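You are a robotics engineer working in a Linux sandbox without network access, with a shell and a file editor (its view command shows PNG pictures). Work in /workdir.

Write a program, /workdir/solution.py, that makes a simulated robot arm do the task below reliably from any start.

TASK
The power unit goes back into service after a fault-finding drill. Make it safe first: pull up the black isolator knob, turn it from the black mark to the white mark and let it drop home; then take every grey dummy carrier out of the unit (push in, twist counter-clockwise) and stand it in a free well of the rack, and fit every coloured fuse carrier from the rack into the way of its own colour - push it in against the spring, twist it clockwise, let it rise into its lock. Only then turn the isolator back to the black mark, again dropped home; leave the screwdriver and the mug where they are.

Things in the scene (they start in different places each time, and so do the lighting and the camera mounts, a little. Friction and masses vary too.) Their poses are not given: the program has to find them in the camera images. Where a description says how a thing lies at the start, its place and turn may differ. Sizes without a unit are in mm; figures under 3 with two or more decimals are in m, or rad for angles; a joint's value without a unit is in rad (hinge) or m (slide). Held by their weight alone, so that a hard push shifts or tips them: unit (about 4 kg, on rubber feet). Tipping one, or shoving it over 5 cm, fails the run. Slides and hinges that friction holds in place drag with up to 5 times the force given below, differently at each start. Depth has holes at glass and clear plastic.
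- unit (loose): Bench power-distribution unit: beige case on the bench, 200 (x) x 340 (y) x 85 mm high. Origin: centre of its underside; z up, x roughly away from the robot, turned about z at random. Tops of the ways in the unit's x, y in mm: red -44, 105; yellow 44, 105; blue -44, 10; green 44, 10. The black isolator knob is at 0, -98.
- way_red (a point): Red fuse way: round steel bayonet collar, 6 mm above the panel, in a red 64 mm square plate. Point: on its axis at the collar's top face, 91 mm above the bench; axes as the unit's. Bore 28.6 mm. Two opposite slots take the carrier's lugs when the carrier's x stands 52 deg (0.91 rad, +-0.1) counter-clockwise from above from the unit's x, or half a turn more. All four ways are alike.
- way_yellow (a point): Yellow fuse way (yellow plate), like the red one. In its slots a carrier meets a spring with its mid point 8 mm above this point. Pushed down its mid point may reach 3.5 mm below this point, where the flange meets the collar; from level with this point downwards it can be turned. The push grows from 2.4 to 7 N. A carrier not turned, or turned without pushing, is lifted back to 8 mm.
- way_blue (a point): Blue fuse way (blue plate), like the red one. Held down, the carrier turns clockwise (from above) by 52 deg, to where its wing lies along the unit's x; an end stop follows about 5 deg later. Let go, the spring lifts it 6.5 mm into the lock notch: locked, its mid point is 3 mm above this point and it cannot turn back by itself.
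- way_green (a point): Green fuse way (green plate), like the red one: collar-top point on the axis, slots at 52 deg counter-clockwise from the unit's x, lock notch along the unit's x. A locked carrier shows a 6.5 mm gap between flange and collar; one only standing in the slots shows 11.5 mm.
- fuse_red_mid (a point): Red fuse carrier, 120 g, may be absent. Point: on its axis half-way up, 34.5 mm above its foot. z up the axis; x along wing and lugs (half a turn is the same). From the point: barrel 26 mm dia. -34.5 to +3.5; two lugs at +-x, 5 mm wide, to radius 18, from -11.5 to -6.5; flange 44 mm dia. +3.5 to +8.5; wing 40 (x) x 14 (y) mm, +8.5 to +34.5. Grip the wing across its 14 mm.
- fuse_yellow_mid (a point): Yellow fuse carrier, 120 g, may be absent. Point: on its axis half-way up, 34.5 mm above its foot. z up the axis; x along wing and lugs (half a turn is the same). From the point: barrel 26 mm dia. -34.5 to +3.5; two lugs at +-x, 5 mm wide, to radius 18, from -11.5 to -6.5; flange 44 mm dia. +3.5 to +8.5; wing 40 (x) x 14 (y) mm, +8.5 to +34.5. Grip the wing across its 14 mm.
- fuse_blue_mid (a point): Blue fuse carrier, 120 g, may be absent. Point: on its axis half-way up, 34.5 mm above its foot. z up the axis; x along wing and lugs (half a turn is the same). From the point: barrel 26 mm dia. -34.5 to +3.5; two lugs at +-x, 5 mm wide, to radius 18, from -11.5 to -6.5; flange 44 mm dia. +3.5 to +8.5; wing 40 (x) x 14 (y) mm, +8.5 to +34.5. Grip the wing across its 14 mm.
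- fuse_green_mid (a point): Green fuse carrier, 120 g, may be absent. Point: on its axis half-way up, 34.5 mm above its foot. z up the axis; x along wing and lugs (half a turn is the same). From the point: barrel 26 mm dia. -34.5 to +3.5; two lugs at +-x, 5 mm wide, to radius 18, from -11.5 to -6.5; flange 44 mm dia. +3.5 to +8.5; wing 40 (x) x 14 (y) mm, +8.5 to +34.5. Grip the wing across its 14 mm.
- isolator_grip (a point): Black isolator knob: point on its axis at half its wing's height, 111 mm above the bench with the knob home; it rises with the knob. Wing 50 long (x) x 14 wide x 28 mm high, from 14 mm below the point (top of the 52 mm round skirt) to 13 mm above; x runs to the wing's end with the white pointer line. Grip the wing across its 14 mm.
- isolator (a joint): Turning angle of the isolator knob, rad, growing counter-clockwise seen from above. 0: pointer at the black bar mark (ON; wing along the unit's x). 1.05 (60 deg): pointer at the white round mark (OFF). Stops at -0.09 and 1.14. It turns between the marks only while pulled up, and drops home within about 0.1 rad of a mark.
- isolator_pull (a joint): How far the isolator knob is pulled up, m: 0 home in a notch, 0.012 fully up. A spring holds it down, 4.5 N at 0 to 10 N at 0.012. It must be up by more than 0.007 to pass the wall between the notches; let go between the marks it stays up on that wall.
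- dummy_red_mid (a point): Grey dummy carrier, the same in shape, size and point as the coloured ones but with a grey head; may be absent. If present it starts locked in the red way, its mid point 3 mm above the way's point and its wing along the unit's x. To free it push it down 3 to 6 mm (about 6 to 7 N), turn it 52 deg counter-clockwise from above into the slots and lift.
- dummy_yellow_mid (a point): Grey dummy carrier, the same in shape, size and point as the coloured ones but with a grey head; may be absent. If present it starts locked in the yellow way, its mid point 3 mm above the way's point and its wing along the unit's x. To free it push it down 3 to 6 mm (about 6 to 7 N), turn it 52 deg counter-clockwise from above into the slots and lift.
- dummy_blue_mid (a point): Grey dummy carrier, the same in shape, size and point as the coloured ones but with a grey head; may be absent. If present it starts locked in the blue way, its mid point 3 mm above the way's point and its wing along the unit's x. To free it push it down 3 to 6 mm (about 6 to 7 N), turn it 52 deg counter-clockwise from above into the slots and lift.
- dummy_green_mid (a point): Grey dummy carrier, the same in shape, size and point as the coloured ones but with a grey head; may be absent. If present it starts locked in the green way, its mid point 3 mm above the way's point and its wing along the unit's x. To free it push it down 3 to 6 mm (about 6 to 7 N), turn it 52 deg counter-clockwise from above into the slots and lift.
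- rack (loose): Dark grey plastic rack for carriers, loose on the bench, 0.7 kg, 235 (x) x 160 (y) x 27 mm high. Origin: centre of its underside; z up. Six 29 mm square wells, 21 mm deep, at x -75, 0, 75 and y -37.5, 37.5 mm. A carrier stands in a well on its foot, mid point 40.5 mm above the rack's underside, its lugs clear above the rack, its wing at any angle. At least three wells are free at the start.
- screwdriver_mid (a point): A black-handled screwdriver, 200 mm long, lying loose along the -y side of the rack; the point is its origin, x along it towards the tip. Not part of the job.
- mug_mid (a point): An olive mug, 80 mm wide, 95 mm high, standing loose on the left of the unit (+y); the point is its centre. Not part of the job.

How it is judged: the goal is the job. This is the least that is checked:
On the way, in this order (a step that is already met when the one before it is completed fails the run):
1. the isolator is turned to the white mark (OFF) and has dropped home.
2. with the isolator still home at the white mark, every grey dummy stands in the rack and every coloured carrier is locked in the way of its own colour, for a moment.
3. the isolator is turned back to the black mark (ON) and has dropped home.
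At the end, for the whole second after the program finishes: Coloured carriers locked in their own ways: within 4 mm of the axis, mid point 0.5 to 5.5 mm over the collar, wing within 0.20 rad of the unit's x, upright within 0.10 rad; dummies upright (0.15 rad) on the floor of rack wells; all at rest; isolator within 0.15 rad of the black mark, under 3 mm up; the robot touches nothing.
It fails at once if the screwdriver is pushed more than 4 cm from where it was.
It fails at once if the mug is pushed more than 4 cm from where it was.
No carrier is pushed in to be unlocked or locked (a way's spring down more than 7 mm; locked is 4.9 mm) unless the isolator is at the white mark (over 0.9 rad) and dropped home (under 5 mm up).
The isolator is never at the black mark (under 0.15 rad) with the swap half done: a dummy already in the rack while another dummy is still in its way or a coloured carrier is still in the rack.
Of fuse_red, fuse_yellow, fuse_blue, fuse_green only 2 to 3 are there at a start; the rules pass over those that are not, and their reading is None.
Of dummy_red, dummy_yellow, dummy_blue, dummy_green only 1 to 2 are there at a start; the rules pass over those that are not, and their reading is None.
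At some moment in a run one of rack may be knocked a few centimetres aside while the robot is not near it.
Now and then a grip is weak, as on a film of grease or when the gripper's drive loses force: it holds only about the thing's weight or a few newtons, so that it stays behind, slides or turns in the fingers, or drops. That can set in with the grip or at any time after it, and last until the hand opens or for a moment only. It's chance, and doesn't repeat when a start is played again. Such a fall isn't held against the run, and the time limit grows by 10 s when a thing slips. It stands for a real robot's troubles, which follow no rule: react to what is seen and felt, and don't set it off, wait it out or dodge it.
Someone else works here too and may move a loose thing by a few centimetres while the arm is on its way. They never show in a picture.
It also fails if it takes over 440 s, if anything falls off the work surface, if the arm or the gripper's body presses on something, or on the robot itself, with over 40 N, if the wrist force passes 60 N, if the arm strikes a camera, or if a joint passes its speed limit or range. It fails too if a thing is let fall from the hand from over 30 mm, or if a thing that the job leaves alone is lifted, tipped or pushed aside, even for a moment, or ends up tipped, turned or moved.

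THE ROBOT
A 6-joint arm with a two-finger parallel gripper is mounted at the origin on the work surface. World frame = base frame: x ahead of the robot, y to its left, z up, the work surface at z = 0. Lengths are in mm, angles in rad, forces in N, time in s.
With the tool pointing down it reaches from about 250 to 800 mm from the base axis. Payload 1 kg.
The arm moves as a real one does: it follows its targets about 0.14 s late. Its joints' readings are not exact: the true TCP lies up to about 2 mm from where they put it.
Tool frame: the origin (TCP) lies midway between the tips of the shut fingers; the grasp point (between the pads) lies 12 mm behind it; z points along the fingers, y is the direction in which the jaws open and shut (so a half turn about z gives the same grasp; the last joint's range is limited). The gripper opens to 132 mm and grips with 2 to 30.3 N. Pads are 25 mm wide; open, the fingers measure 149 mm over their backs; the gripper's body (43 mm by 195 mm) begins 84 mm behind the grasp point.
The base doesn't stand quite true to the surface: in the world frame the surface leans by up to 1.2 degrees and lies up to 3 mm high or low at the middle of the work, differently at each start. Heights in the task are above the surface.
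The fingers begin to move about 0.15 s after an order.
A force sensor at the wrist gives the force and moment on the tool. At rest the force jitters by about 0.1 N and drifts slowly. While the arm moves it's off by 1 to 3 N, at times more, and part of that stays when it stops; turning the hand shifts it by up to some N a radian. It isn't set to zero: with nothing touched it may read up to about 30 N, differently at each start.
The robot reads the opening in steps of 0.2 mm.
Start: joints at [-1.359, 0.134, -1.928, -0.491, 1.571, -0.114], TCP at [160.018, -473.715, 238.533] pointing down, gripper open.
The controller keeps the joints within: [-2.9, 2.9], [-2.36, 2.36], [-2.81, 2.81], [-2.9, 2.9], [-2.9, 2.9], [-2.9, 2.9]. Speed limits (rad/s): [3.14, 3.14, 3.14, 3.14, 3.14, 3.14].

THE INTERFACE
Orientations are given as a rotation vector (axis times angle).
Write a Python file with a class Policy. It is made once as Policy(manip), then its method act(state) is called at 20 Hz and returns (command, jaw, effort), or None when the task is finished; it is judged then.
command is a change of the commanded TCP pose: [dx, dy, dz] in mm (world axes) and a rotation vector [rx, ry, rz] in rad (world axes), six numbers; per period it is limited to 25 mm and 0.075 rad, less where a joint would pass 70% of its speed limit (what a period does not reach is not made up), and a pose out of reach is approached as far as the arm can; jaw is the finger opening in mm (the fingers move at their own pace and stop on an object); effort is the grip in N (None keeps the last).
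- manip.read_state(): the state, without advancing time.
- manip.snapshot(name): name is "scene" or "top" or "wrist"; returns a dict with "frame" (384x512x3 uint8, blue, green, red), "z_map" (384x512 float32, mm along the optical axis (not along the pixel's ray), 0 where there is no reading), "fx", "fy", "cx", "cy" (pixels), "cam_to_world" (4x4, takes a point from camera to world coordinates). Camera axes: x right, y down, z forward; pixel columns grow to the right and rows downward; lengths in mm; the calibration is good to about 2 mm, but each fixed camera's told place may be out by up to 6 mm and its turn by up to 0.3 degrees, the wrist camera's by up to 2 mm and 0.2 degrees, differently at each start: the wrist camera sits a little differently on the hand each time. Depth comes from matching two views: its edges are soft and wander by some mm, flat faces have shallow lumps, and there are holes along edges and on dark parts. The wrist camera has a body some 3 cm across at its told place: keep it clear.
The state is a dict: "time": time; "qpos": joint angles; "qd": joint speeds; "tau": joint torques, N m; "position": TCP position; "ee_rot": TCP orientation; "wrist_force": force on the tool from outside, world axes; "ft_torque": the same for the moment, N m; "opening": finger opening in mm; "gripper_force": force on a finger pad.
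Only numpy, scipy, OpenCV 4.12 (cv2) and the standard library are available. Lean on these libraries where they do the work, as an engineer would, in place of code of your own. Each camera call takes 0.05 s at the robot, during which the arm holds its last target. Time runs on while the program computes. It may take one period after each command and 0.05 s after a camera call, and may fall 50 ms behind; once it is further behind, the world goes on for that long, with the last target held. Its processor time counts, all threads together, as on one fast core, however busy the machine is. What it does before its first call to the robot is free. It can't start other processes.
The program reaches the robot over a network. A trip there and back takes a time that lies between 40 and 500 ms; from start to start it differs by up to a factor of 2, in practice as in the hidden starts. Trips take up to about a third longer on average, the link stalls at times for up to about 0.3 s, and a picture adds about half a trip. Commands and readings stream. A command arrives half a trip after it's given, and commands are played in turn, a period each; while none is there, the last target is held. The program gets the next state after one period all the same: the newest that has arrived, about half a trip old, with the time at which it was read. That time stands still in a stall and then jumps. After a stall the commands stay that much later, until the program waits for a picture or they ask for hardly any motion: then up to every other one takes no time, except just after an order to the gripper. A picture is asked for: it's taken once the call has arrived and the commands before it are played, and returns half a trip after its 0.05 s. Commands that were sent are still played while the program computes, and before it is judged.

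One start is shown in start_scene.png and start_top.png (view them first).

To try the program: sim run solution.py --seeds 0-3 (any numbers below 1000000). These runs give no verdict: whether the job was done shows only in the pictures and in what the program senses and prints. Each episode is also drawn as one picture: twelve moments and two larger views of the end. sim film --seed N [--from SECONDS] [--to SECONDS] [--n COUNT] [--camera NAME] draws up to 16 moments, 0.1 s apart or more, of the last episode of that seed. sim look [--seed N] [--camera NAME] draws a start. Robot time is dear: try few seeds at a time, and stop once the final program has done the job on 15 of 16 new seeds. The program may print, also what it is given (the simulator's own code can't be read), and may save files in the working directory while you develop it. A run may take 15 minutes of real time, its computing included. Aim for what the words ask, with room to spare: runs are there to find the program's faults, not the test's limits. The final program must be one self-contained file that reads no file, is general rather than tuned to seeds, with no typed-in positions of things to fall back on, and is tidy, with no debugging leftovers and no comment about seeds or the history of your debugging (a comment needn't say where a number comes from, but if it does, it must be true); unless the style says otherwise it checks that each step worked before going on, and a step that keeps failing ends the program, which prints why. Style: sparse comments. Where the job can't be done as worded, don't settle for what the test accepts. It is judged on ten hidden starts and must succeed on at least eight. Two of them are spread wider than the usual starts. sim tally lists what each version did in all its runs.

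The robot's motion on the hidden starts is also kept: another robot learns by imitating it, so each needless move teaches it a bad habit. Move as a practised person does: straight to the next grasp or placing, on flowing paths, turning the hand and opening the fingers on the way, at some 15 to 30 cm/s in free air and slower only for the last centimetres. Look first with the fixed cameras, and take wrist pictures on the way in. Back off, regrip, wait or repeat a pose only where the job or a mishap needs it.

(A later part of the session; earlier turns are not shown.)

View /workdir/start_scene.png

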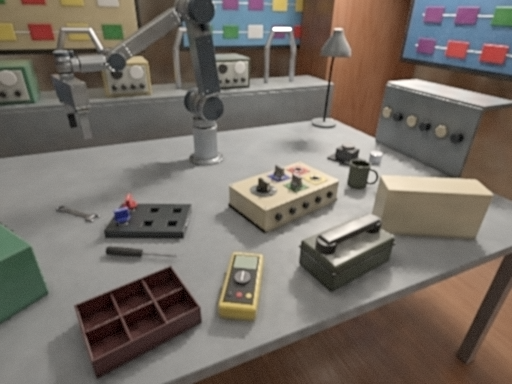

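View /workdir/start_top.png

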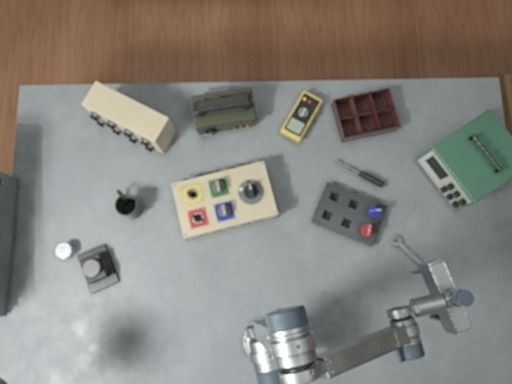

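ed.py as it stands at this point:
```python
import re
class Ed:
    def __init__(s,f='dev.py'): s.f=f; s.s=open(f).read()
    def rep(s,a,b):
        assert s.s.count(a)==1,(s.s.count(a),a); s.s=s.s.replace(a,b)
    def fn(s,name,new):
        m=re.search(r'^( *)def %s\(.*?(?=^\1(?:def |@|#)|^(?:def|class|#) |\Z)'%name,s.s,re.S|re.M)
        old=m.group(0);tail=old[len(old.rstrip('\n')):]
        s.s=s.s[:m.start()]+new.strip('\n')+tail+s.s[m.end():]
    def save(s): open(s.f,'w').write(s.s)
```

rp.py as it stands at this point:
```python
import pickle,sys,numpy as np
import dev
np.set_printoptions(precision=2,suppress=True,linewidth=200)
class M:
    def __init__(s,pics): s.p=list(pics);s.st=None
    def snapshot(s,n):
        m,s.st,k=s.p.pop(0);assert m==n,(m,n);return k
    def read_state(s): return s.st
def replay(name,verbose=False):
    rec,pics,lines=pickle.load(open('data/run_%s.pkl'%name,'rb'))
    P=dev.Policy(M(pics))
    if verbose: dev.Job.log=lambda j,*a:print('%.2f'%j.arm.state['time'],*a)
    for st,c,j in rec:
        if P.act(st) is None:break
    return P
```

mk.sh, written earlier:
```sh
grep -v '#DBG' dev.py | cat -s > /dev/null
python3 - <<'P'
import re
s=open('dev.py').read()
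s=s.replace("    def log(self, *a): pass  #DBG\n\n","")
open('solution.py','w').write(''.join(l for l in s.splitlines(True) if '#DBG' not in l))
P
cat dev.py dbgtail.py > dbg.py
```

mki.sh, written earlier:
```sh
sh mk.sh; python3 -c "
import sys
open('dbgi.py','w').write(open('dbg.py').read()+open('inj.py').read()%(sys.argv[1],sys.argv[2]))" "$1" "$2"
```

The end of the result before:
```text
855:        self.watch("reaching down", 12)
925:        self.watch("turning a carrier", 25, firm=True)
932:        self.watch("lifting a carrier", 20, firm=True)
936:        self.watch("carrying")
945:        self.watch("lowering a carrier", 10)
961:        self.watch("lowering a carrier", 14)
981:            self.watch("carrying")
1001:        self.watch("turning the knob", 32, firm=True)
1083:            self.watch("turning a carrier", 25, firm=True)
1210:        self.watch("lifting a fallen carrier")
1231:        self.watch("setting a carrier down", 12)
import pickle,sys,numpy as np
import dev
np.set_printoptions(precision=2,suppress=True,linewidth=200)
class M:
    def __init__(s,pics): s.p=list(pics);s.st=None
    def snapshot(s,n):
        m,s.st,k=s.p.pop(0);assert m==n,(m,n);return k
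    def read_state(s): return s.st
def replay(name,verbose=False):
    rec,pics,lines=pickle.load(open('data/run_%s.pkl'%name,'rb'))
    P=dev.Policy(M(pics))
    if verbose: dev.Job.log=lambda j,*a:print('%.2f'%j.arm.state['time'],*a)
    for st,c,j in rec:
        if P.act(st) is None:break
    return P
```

```bash
cd /workdir && python3 - <<'P'
from ed import Ed
e=Ed()
e.rep("norm(load) > push + 12","norm(load) > max(push + 10, 35)")
e.save()
P
sh mk.sh; python3 -c "
from rp import *
try: replay('744',True)
except Exception as e: print(repr(e))" | grep -E "knob"; rm data/run_*; sim run dbg.py --seeds 107,104; grep -E "knob|pull" data/run_*.txt
```

```text
0.00 STEP turn_knob [1.05] None []
4.70 knob [ 1.93  1.04 -0.29] 0.007159257579898881
4.70 knob axis [-0.02  0.61]
11.64 knob [ 0.66  2.48 -0.35] 1.0534189393339375
11.64 knob axis [0.17 1.02]
45.98 knob [-0.12  3.55 -0.51] 1.0619527853659276
45.98 knob axis [-0.43  1.63]
50.93 STEP turn_knob [0.0] None []
53.11 knob [ 0.4   3.25 -0.55] 1.0597324851965357
53.11 knob axis [0.27 1.56]
56.0 s: the grip gave way while turning the knob
55.98 trouble the grip gave way while turning the knob
57.83 STEP turn_knob [0.0] None []
57.43 knob [ 0.77  2.65 -0.35] 1.0556369405173527
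57.43 knob axis [0.23 0.79]
62.52 STEP inspect_knob [] None []
63.67 knob [ 2.01  1.12 -0.38] 0.005592920179743999
63.67 knob axis [0.1  0.57]
seed 107: ran (61.24 s, 1.4 s of it while the program computed)
  peaks (forces smoothed over 0.04 s; joint_speed as a share of its limit): {'wrist_N': 23.62, 'joint_speed': 0.45}; upsets: ['rack knocked at 18.8 s']
  printed:
    Done: the carriers are swapped and the isolator is on.
    /workdir/data/run_744
seed 104: ran (71.49 s, 1.56 s of it while the program computed)
  peaks (forces smoothed over 0.04 s; joint_speed as a share of its limit): {'wrist_N': 23.81, 'joint_speed': 0.42}; upsets: ['rack knocked at 29.8 s']
  printed:
    Done: the carriers are swapped and the isolator is on.
    /workdir/data/run_1961
seed 104 drawn, picture: /workdir/pics/film_37_104.png
seed 107 drawn, picture: /workdir/pics/film_37_107.png
2 run
data/run_1961.txt:0.00 STEP turn_knob [1.05] None []
data/run_1961.txt:4.81 knob [ 1.87  0.94 -0.32] 0.005575905509672019
data/run_1961.txt:4.81 knob axis [0.23 0.22]
data/run_1961.txt:7.61 pull 9.525354290852876 12
data/run_1961.txt:11.34 knob [ 1.95  2.02 -0.32] 1.043959929859403
data/run_1961.txt:11.34 knob axis [0.49 0.64]
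data/run_1961.txt:56.88 knob [ 0.34  2.97 -0.4 ] 1.0501752641702815
data/run_1961.txt:56.88 knob axis [-0.21  0.91]
data/run_1961.txt:61.81 STEP turn_knob [0.0] None []
data/run_1961.txt:63.77 knob [ 0.37  2.54 -0.33] 1.0530972564059367
data/run_1961.txt:63.77 knob axis [0.41 0.83]
data/run_1961.txt:66.88 pull 9.464854512834787 12
data/run_1961.txt:68.75 STEP inspect_knob [] None []
data/run_1961.txt:69.86 knob [ 2.03  0.78 -0.3 ] 0.011941490332007199
data/run_1961.txt:69.86 knob axis [0.45 0.1 ]
data/run_744.txt:0.00 STEP turn_knob [1.05] None []
data/run_744.txt:4.82 knob [ 1.71  1.01 -0.38] 0.003261283794313563
data/run_744.txt:4.82 knob axis [0.06 0.62]
data/run_744.txt:7.72 pull 8.11316118380202 12
data/run_744.txt:11.63 knob [ 0.9   2.63 -0.34] 1.0525658015789348
data/run_744.txt:11.63 knob axis [0.18 1.02]
data/run_744.txt:45.97 knob [ 0.12  4.   -0.46] 1.059341732039452
data/run_744.txt:45.97 knob axis [-0.43  1.54]
data/run_744.txt:50.89 STEP turn_knob [0.0] None []
data/run_744.txt:53.07 knob [ 0.17  3.31 -0.45] 1.059091984216094
data/run_744.txt:53.07 knob axis [0.31 1.53]
data/run_744.txt:56.38 pull 8.302074493953576 12
data/run_744.txt:58.23 STEP inspect_knob [] None []
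data/run_744.txt:59.58 knob [ 1.25  1.3  -0.41] -0.004201918127602511
data/run_744.txt:59.58 knob axis [0.13 0.56]
```

```bash
cd /workdir && rm data/run_*; sh mki.sh '{1:1.2,3:1.2}' False; sim run dbgi.py --seeds 11
```

```text
seed 11: ran (114.78 s, 3.48 s of it while the program computed)
  peaks (forces smoothed over 0.04 s; joint_speed as a share of its limit): {'wrist_N': 16.34, 'joint_speed': 0.54}; upsets: ['rack knocked at 30.2 s']
  printed:
    17.7 s: the grip was lost while carrying
    48.6 s: the grip was lost while carrying
    Done: the carriers are swapped and the isolator is on.
    /workdir/data/run_7663
    21.14 NOTE retrieve grey [545.31  63.35  32.69] 32.22762348149869 43.220249801975086 61.220249801975086 0.0
    24.49 NOTE spot [605.42  25.9   32.93] 0.8024992943389377
    33.33 NOTE retrieve grey [604.17  23.75  32.92] 0.8268984289920829 14.0 32.0 0.8268984289920829
    51.22 NOTE retrieve yellow [635.84  96.63  18.35] 75.38804981665889 44.0 62.0 17.18873385392464
    54.92 NOTE spot [305.41 265.9   29.4 ] 0.8236147853847703
    67.59 NOTE retrieve yellow [305.68 264.75  29.08] 0.834456377264164 14.0 32.0 0.834456377264164
seed 11 drawn, picture: /workdir/pics/film_38_11.png
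1 run
```

```bash
cd /workdir && sh mk.sh; grep -n -E "DBG|self\.log|seed" solution.py; awk 'length>120{print FILENAME": "FNR": "length}' solution.py; python3 -m pyflakes solution.py 2>&1 | head; wc -l solution.py; md5sum solution.py; sim run solution.py --seeds 200-203
```

```text
1294 solution.py
9675df5639a638c8e9e52c661e562393  solution.py
seed 200: ran (79.89 s, 1.78 s of it while the program computed)
  peaks (forces smoothed over 0.04 s; joint_speed as a share of its limit): {'wrist_N': 15.69, 'joint_speed': 0.44}
  printed:
    12.4 s: the grip gave way while turning a carrier
    Done: the carriers are swapped and the isolator is on.
seed 201: ran (66.48 s, 1.46 s of it while the program computed)
  peaks (forces smoothed over 0.04 s; joint_speed as a share of its limit): {'wrist_N': 15.81, 'joint_speed': 0.43}; upsets: ['rack knocked at 42.3 s']
  printed:
    Done: the carriers are swapped and the isolator is on.
seed 202: ran (71.92 s, 1.43 s of it while the program computed)
  peaks (forces smoothed over 0.04 s; joint_speed as a share of its limit): {'wrist_N': 15.36, 'joint_speed': 0.45}; upsets: ['rack knocked at 27.6 s']
  printed:
    Done: the carriers are swapped and the isolator is on.
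seed 203: ran (65.39 s, 1.51 s of it while the program computed)
  peaks (forces smoothed over 0.04 s; joint_speed as a share of its limit): {'wrist_N': 14.82, 'joint_speed': 0.45}; upsets: ['rack knocked at 26.6 s']
  printed:
    Done: the carriers are swapped and the isolator is on.
seed 200 drawn, picture: /workdir/pics/film_42_200.png
seed 201 drawn, picture: /workdir/pics/film_42_201.png
seed 202 drawn, picture: /workdir/pics/film_42_202.png
seed 203 drawn, picture: /workdir/pics/film_42_203.png
4 run
```

```bash
cd /workdir && sim run solution.py --seeds 204-207 | grep -v drawn
```

View /workdir/pics/film_42_200.png

```text
seed 204: ran (69.36 s, 1.43 s of it while the program computed)
  peaks (forces smoothed over 0.04 s; joint_speed as a share of its limit): {'wrist_N': 14.36, 'joint_speed': 0.5}; upsets: ['rack knocked at 54.8 s']
  printed:
    Done: the carriers are swapped and the isolator is on.
seed 205: ran (57.69 s, 1.2 s of it while the program computed)
  peaks (forces smoothed over 0.04 s; joint_speed as a share of its limit): {'wrist_N': 18.81, 'joint_speed': 0.42}; upsets: ['rack knocked at 48.5 s']
  printed:
    Done: the carriers are swapped and the isolator is on.
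seed 206: ran (82.93 s, 1.63 s of it while the program computed)
  peaks (forces smoothed over 0.04 s; joint_speed as a share of its limit): {'wrist_N': 16.13, 'joint_speed': 0.42}; upsets: ['rack knocked at 56.6 s']
  printed:
    Done: the carriers are swapped and the isolator is on.
seed 207: ran (57.99 s, 1.25 s of it while the program computed)
  peaks (forces smoothed over 0.04 s; joint_speed as a share of its limit): {'wrist_N': 14.32, 'joint_speed': 0.43}; upsets: ['rack knocked at 8.2 s']
  printed:
    Done: the carriers are swapped and the isolator is on.
4 run
```

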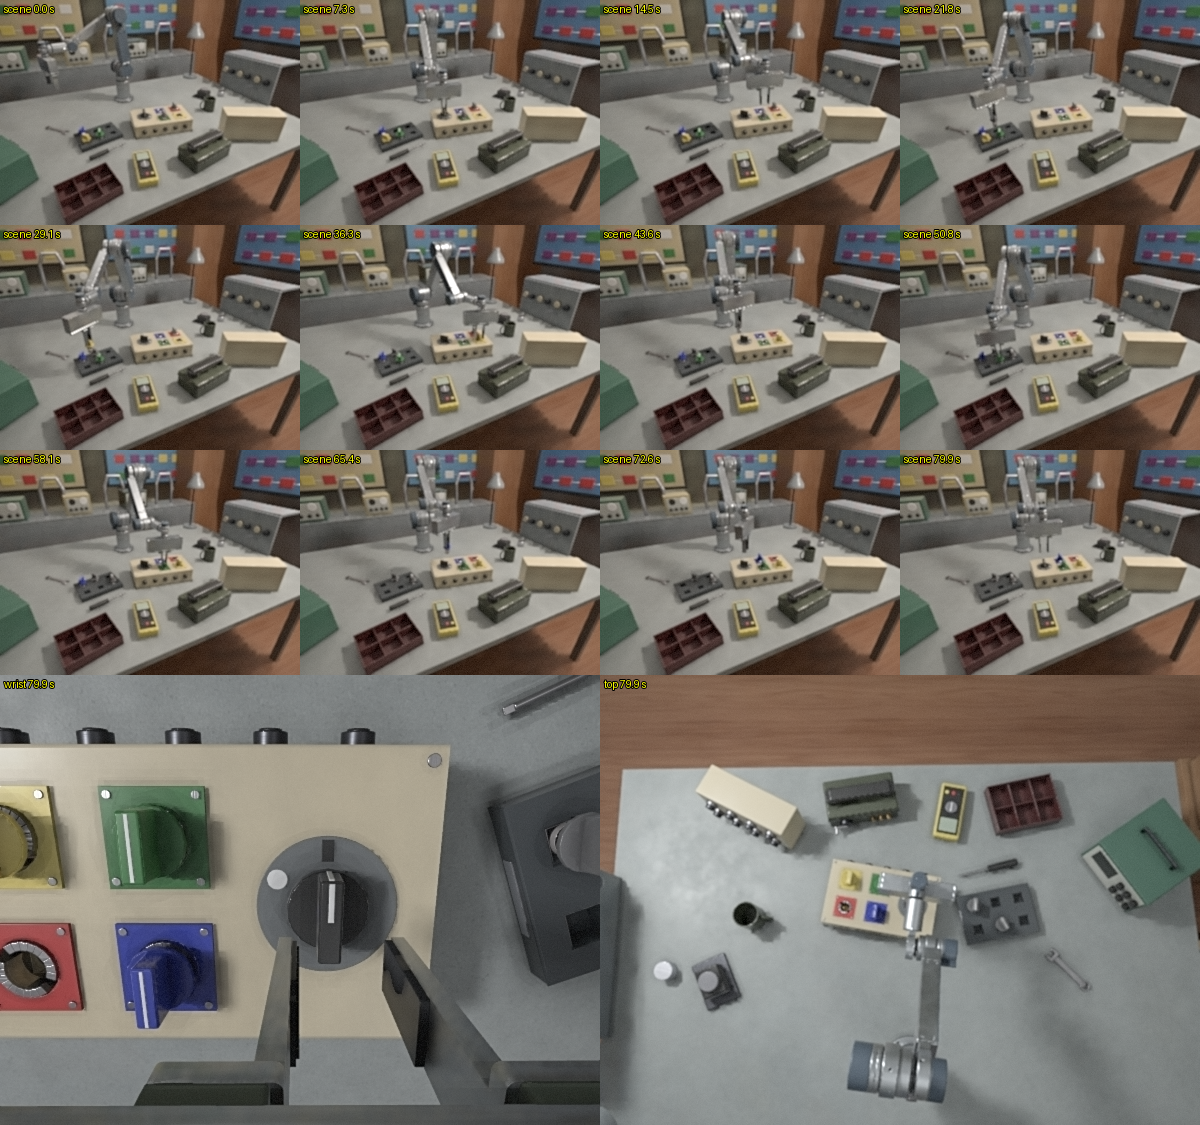

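```bash
cd /workdir && sim film --seed 200 --from 11 --to 14 --n 16 --camera wrist
```

```bash
cd /workdir && sim run solution.py --seeds 208-211 | grep -v drawn
```

```text
picture: /workdir/pics/part_3_200.png
```

```text
seed 208: ran (78.96 s, 1.72 s of it while the program computed)
  peaks (forces smoothed over 0.04 s; joint_speed as a share of its limit): {'wrist_N': 16.08, 'joint_speed': 0.52}; upsets: ['rack knocked at 50.4 s']
  printed:
    Done: the carriers are swapped and the isolator is on.
seed 209: ran (80.18 s, 1.66 s of it while the program computed)
  peaks (forces smoothed over 0.04 s; joint_speed as a share of its limit): {'wrist_N': 14.77, 'joint_speed': 0.44}
  printed:
    Done: the carriers are swapped and the isolator is on.
seed 210: ran (58.31 s, 1.26 s of it while the program computed)
  peaks (forces smoothed over 0.04 s; joint_speed as a share of its limit): {'wrist_N': 13.59, 'joint_speed': 0.46}; upsets: ['rack knocked at 27.0 s']
  printed:
    Done: the carriers are swapped and the isolator is on.
seed 211: ran (64.07 s, 1.24 s of it while the program computed)
  peaks (forces smoothed over 0.04 s; joint_speed as a share of its limit): {'wrist_N': 16.35, 'joint_speed': 0.42}; upsets: ['rack knocked at 28.5 s']
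  printed:
    42.7 s: the grip was lost while carrying
    Done: the carriers are swapped and the isolator is on.
4 run
```

View /workdir/pics/part_3_200.png

```bash
cd /workdir && sim film --seed 211 --from 39.5 --to 47 --n 16 --camera wrist; sim tally | tail -2
```

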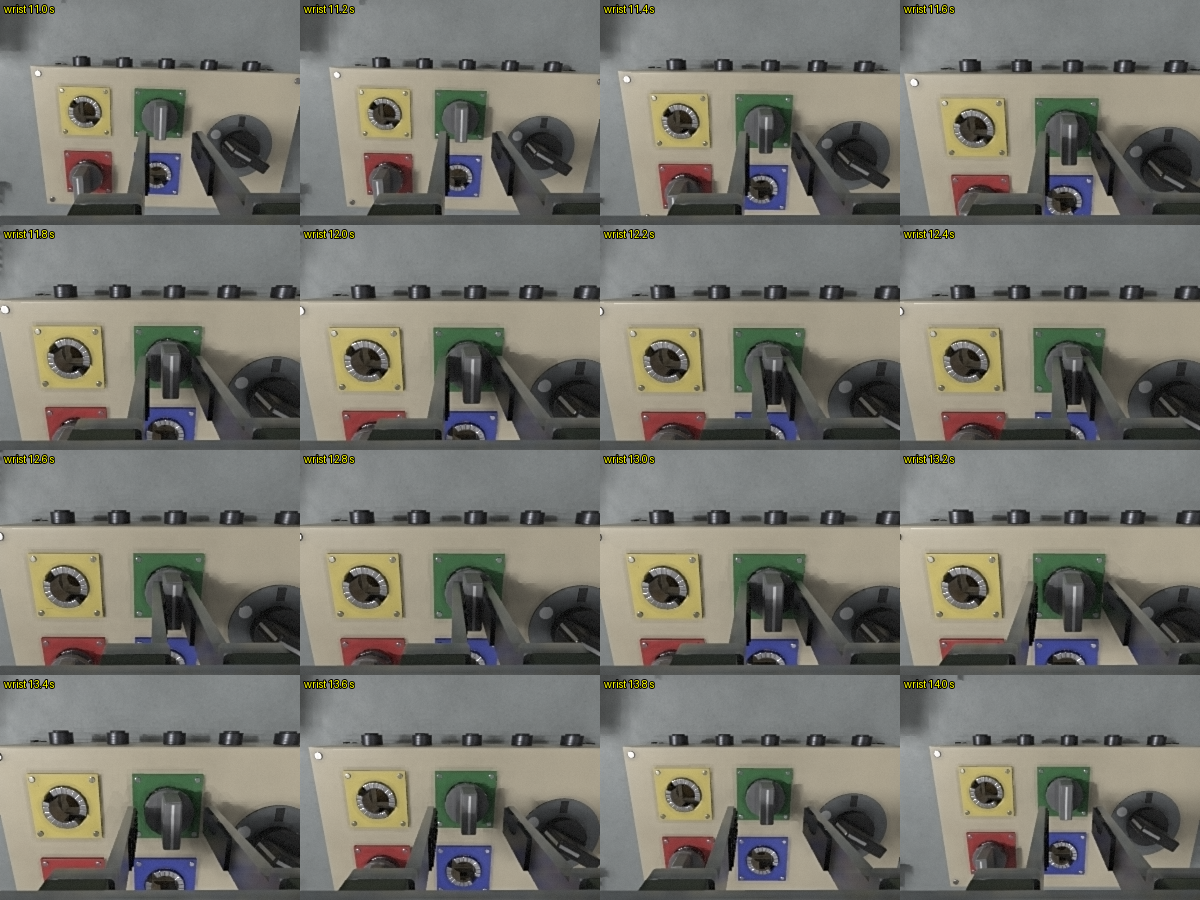

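```text
picture: /workdir/pics/part_4_211.png
version 15, dbgi.py: 1 runs, on seeds 11; peak wrist force 16 N, highest fall 77 mm, largest shift of a thing to be left alone 0 mm
version 16, solution.py as it stands: 12 runs, on seeds 200-211; peak wrist force 19 N, highest fall 0 mm, largest shift of a thing to be left alone 0 mm
```

View /workdir/pics/part_4_211.png

```bash
cd /workdir && sim run solution.py --seeds 212-215 | grep -v drawn
```

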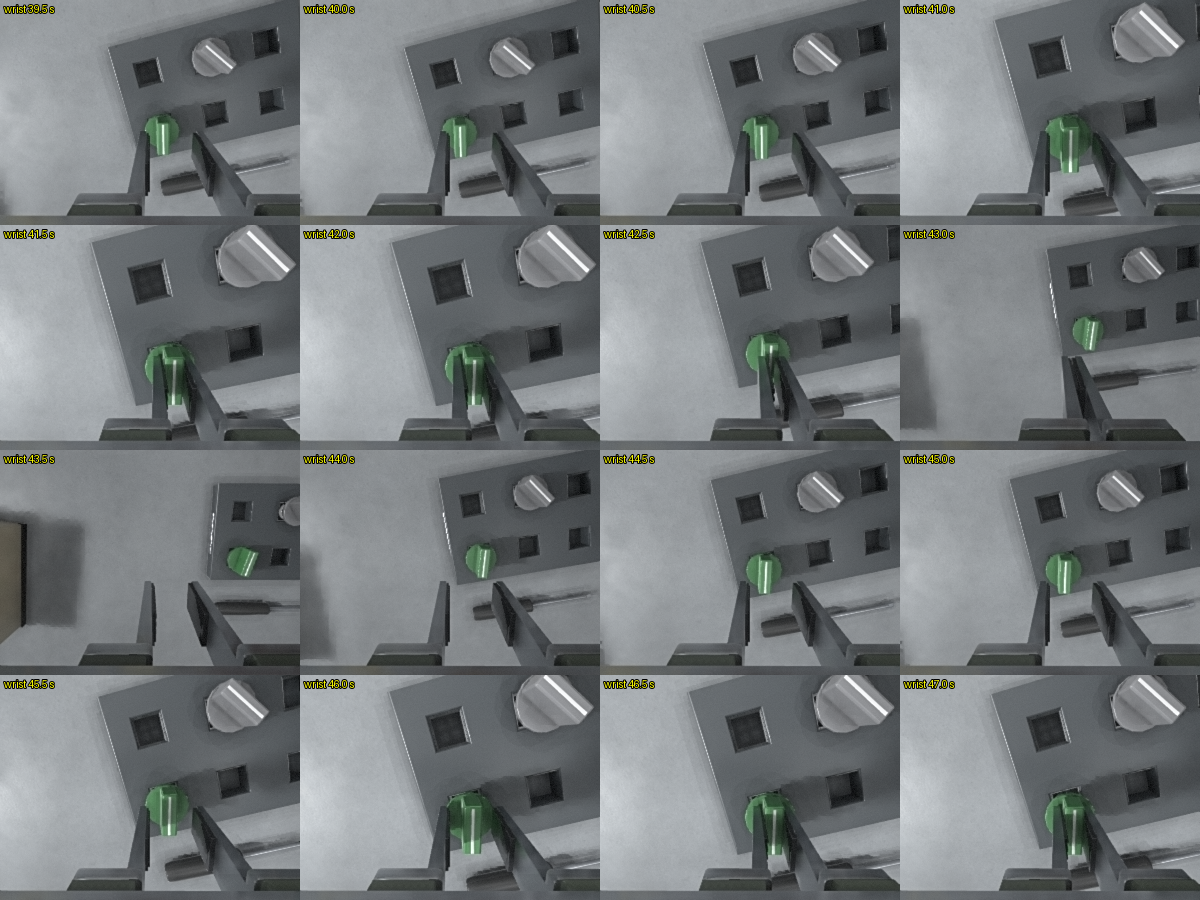

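```text
seed 212: ran (58.47 s, 1.29 s of it while the program computed)
  peaks (forces smoothed over 0.04 s; joint_speed as a share of its limit): {'wrist_N': 20.35, 'joint_speed': 0.43}
  printed:
    37.2 s: the grip gave way while lifting a carrier
    Done: the carriers are swapped and the isolator is on.
seed 213: ran (56.13 s, 1.18 s of it while the program computed)
  peaks (forces smoothed over 0.04 s; joint_speed as a share of its limit): {'wrist_N': 15.71, 'joint_speed': 0.44}
  printed:
    Done: the carriers are swapped and the isolator is on.
seed 214: ran (70.31 s, 1.41 s of it while the program computed)
  peaks (forces smoothed over 0.04 s; joint_speed as a share of its limit): {'wrist_N': 25.76, 'joint_speed': 0.44}; upsets: ['rack knocked at 27.2 s']
  printed:
    Done: the carriers are swapped and the isolator is on.
seed 215: ran (67.69 s, 1.5 s of it while the program computed)
  peaks (forces smoothed over 0.04 s; joint_speed as a share of its limit): {'wrist_N': 16.62, 'joint_speed': 0.46}; upsets: ['rack knocked at 41.2 s']
  printed:
    Done: the carriers are swapped and the isolator is on.
4 run
```

```bash
cd /workdir && python3 - <<'P'
import cv2,glob,numpy as np
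for k,r in enumerate((range(200,208),range(208,216))):
    t=[]
    for s in r:
        f=sorted(glob.glob(f'pics/film_*_{s}.png'))[-1]
        im=cv2.imread(f)[675:]
        a=cv2.resize(im[:,:600],(400,300));b=cv2.resize(im[110:340,740:1120],(496,300))
        im=np.hstack([a,b]);cv2.putText(im,str(s),(405,290),0,.8,(0,255,255),2);t.append(im)
    cv2.imwrite(f'end{k}.png',np.vstack([np.hstack(t[i:i+2]) for i in range(0,8,2)]))
P
sim tally | tail -1; md5sum solution.py
```

View /workdir/end0.png

View /workdir/end1.png

```text
version 16, solution.py as it stands: 16 runs, on seeds 200-215; peak wrist force 26 N, highest fall 0 mm, largest shift of a thing to be left alone 0 mm
9675df5639a638c8e9e52c661e562393  solution.py
```

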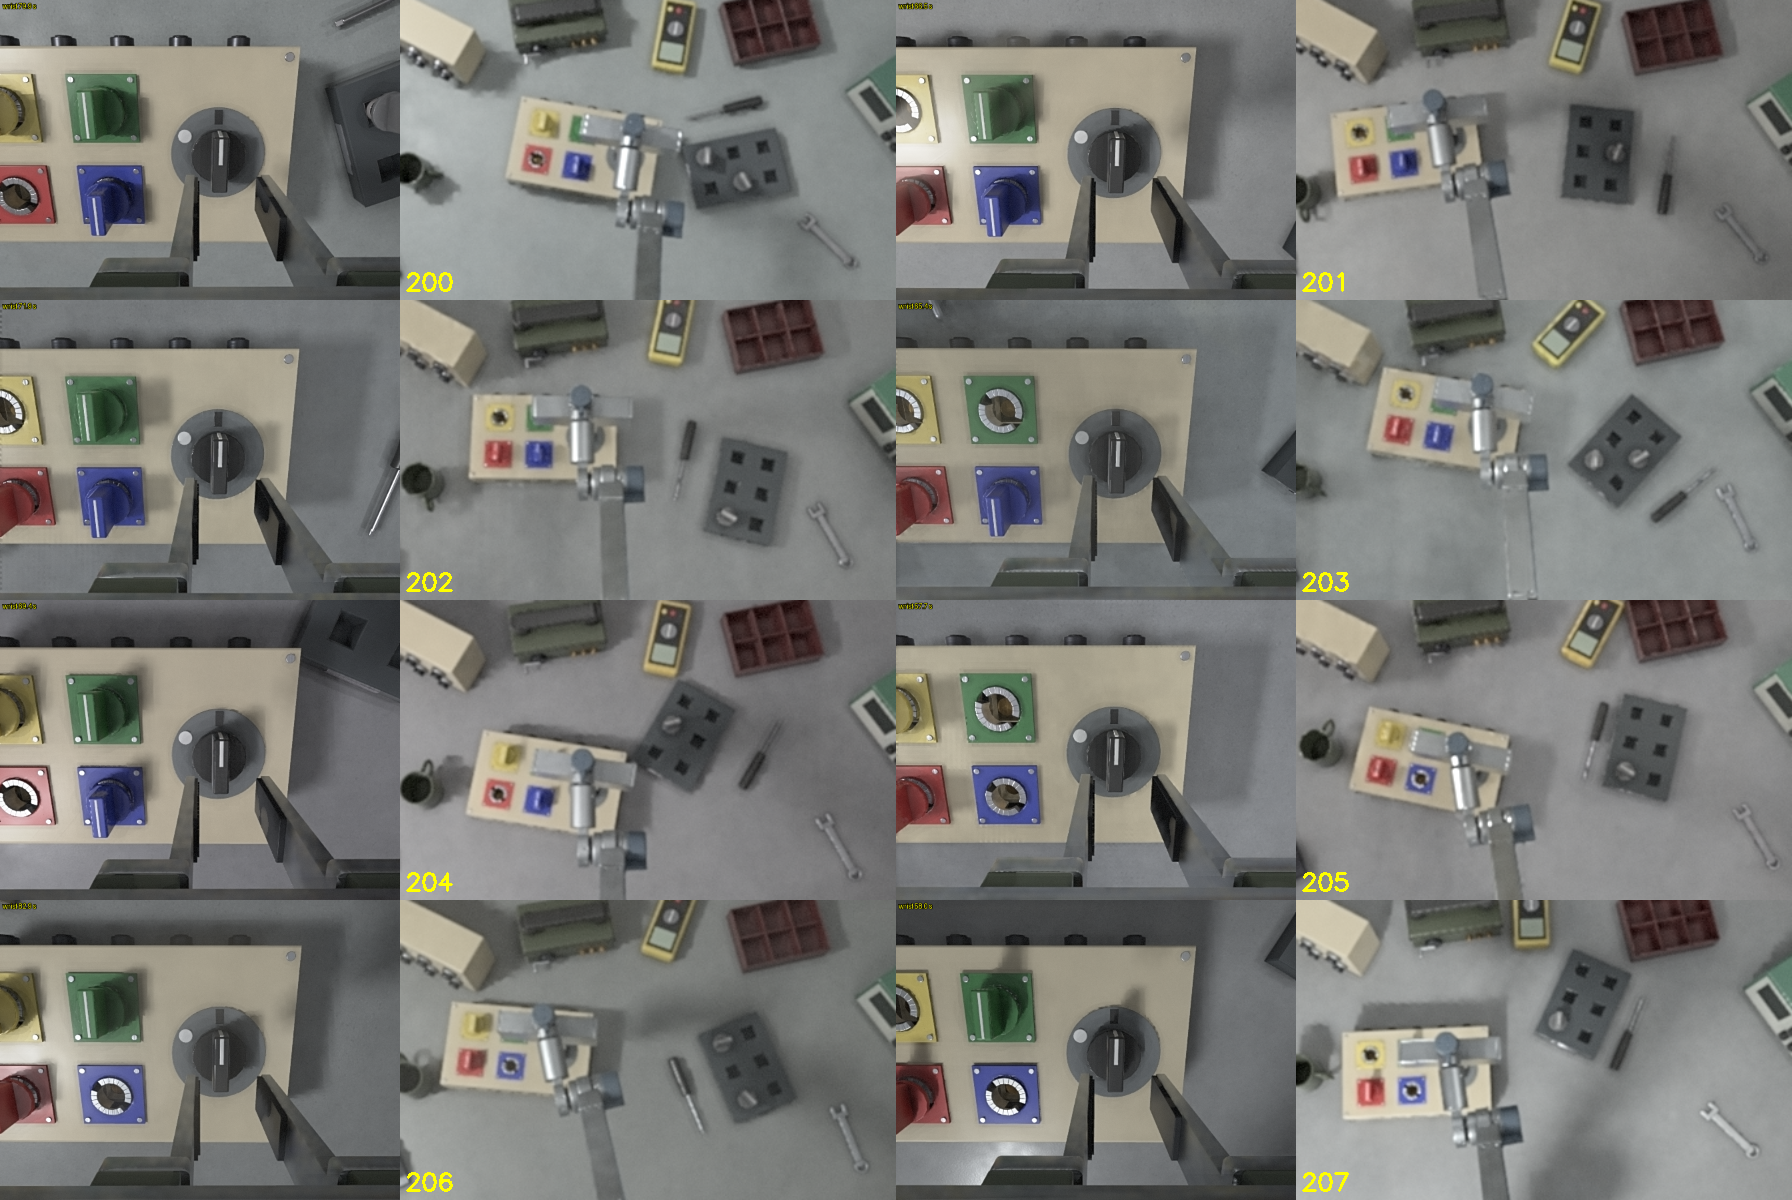

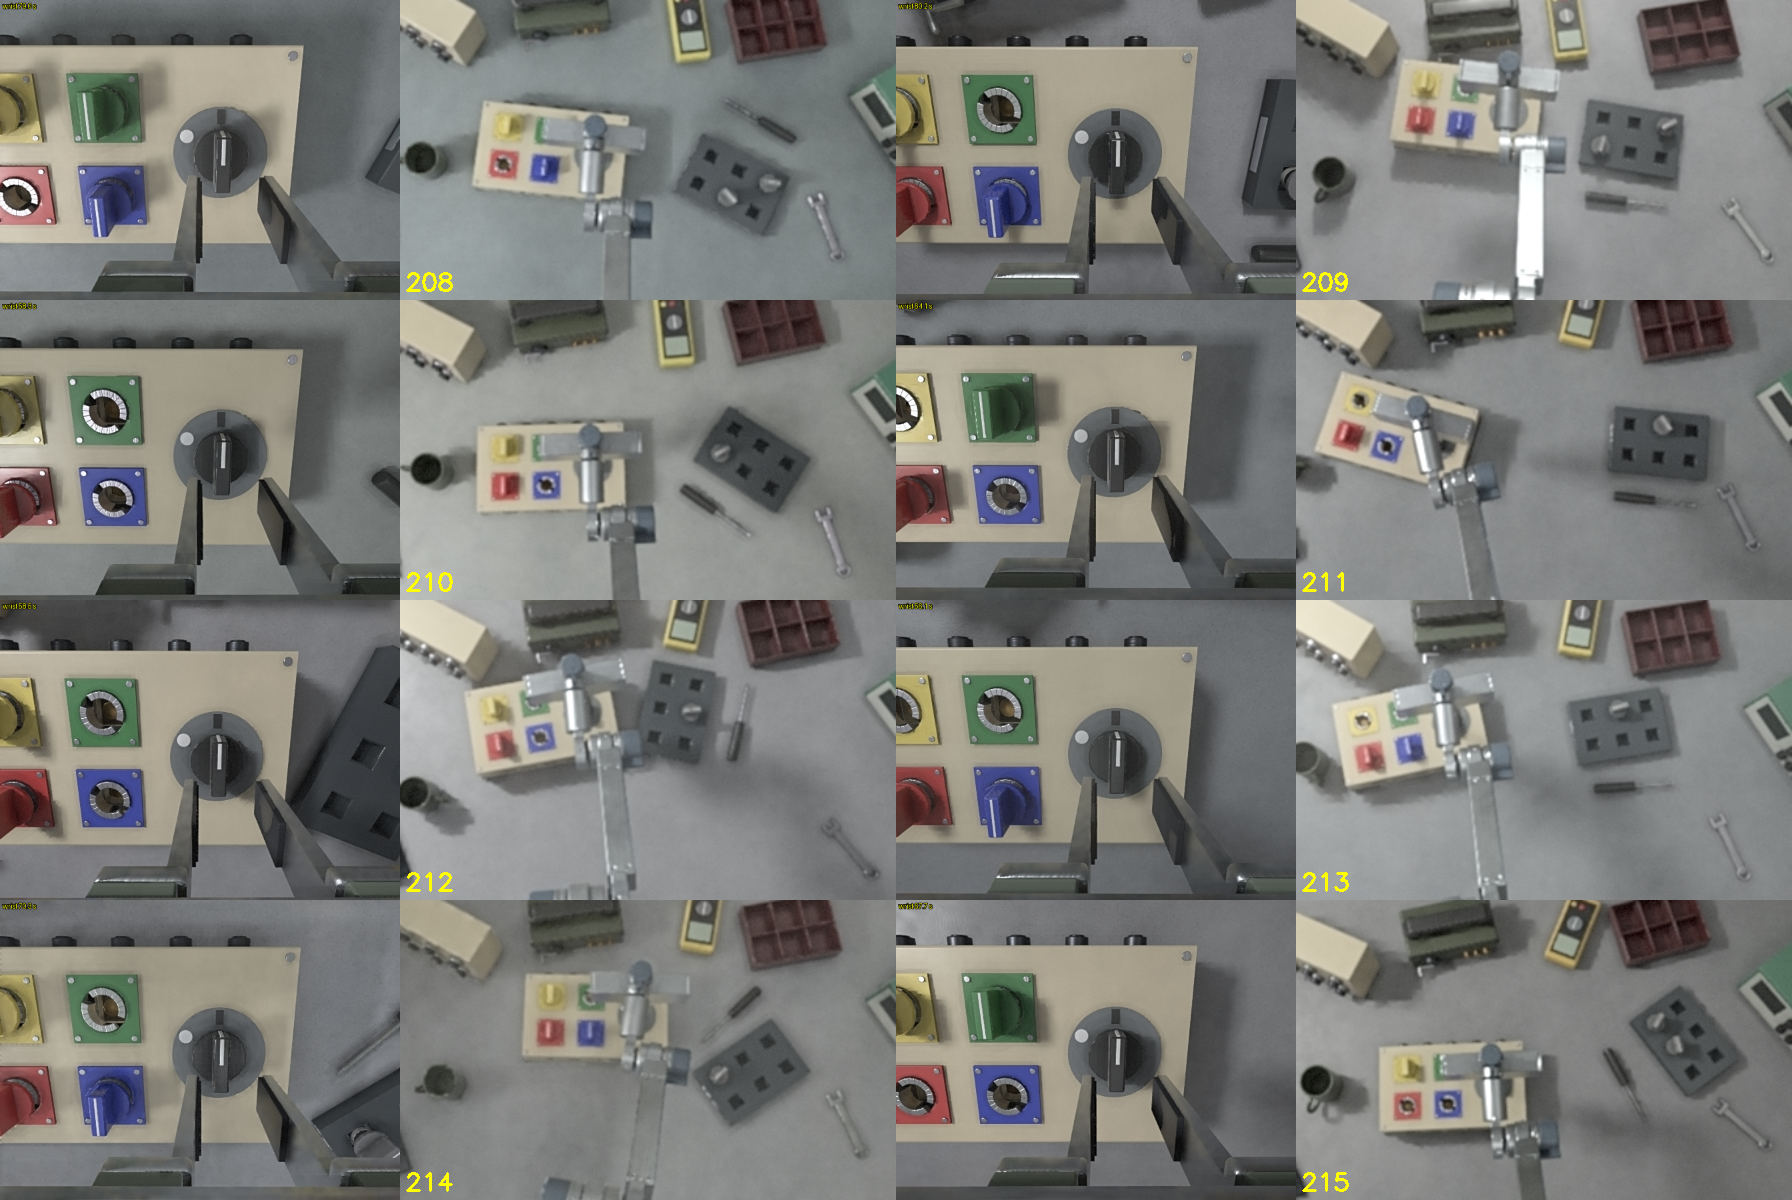

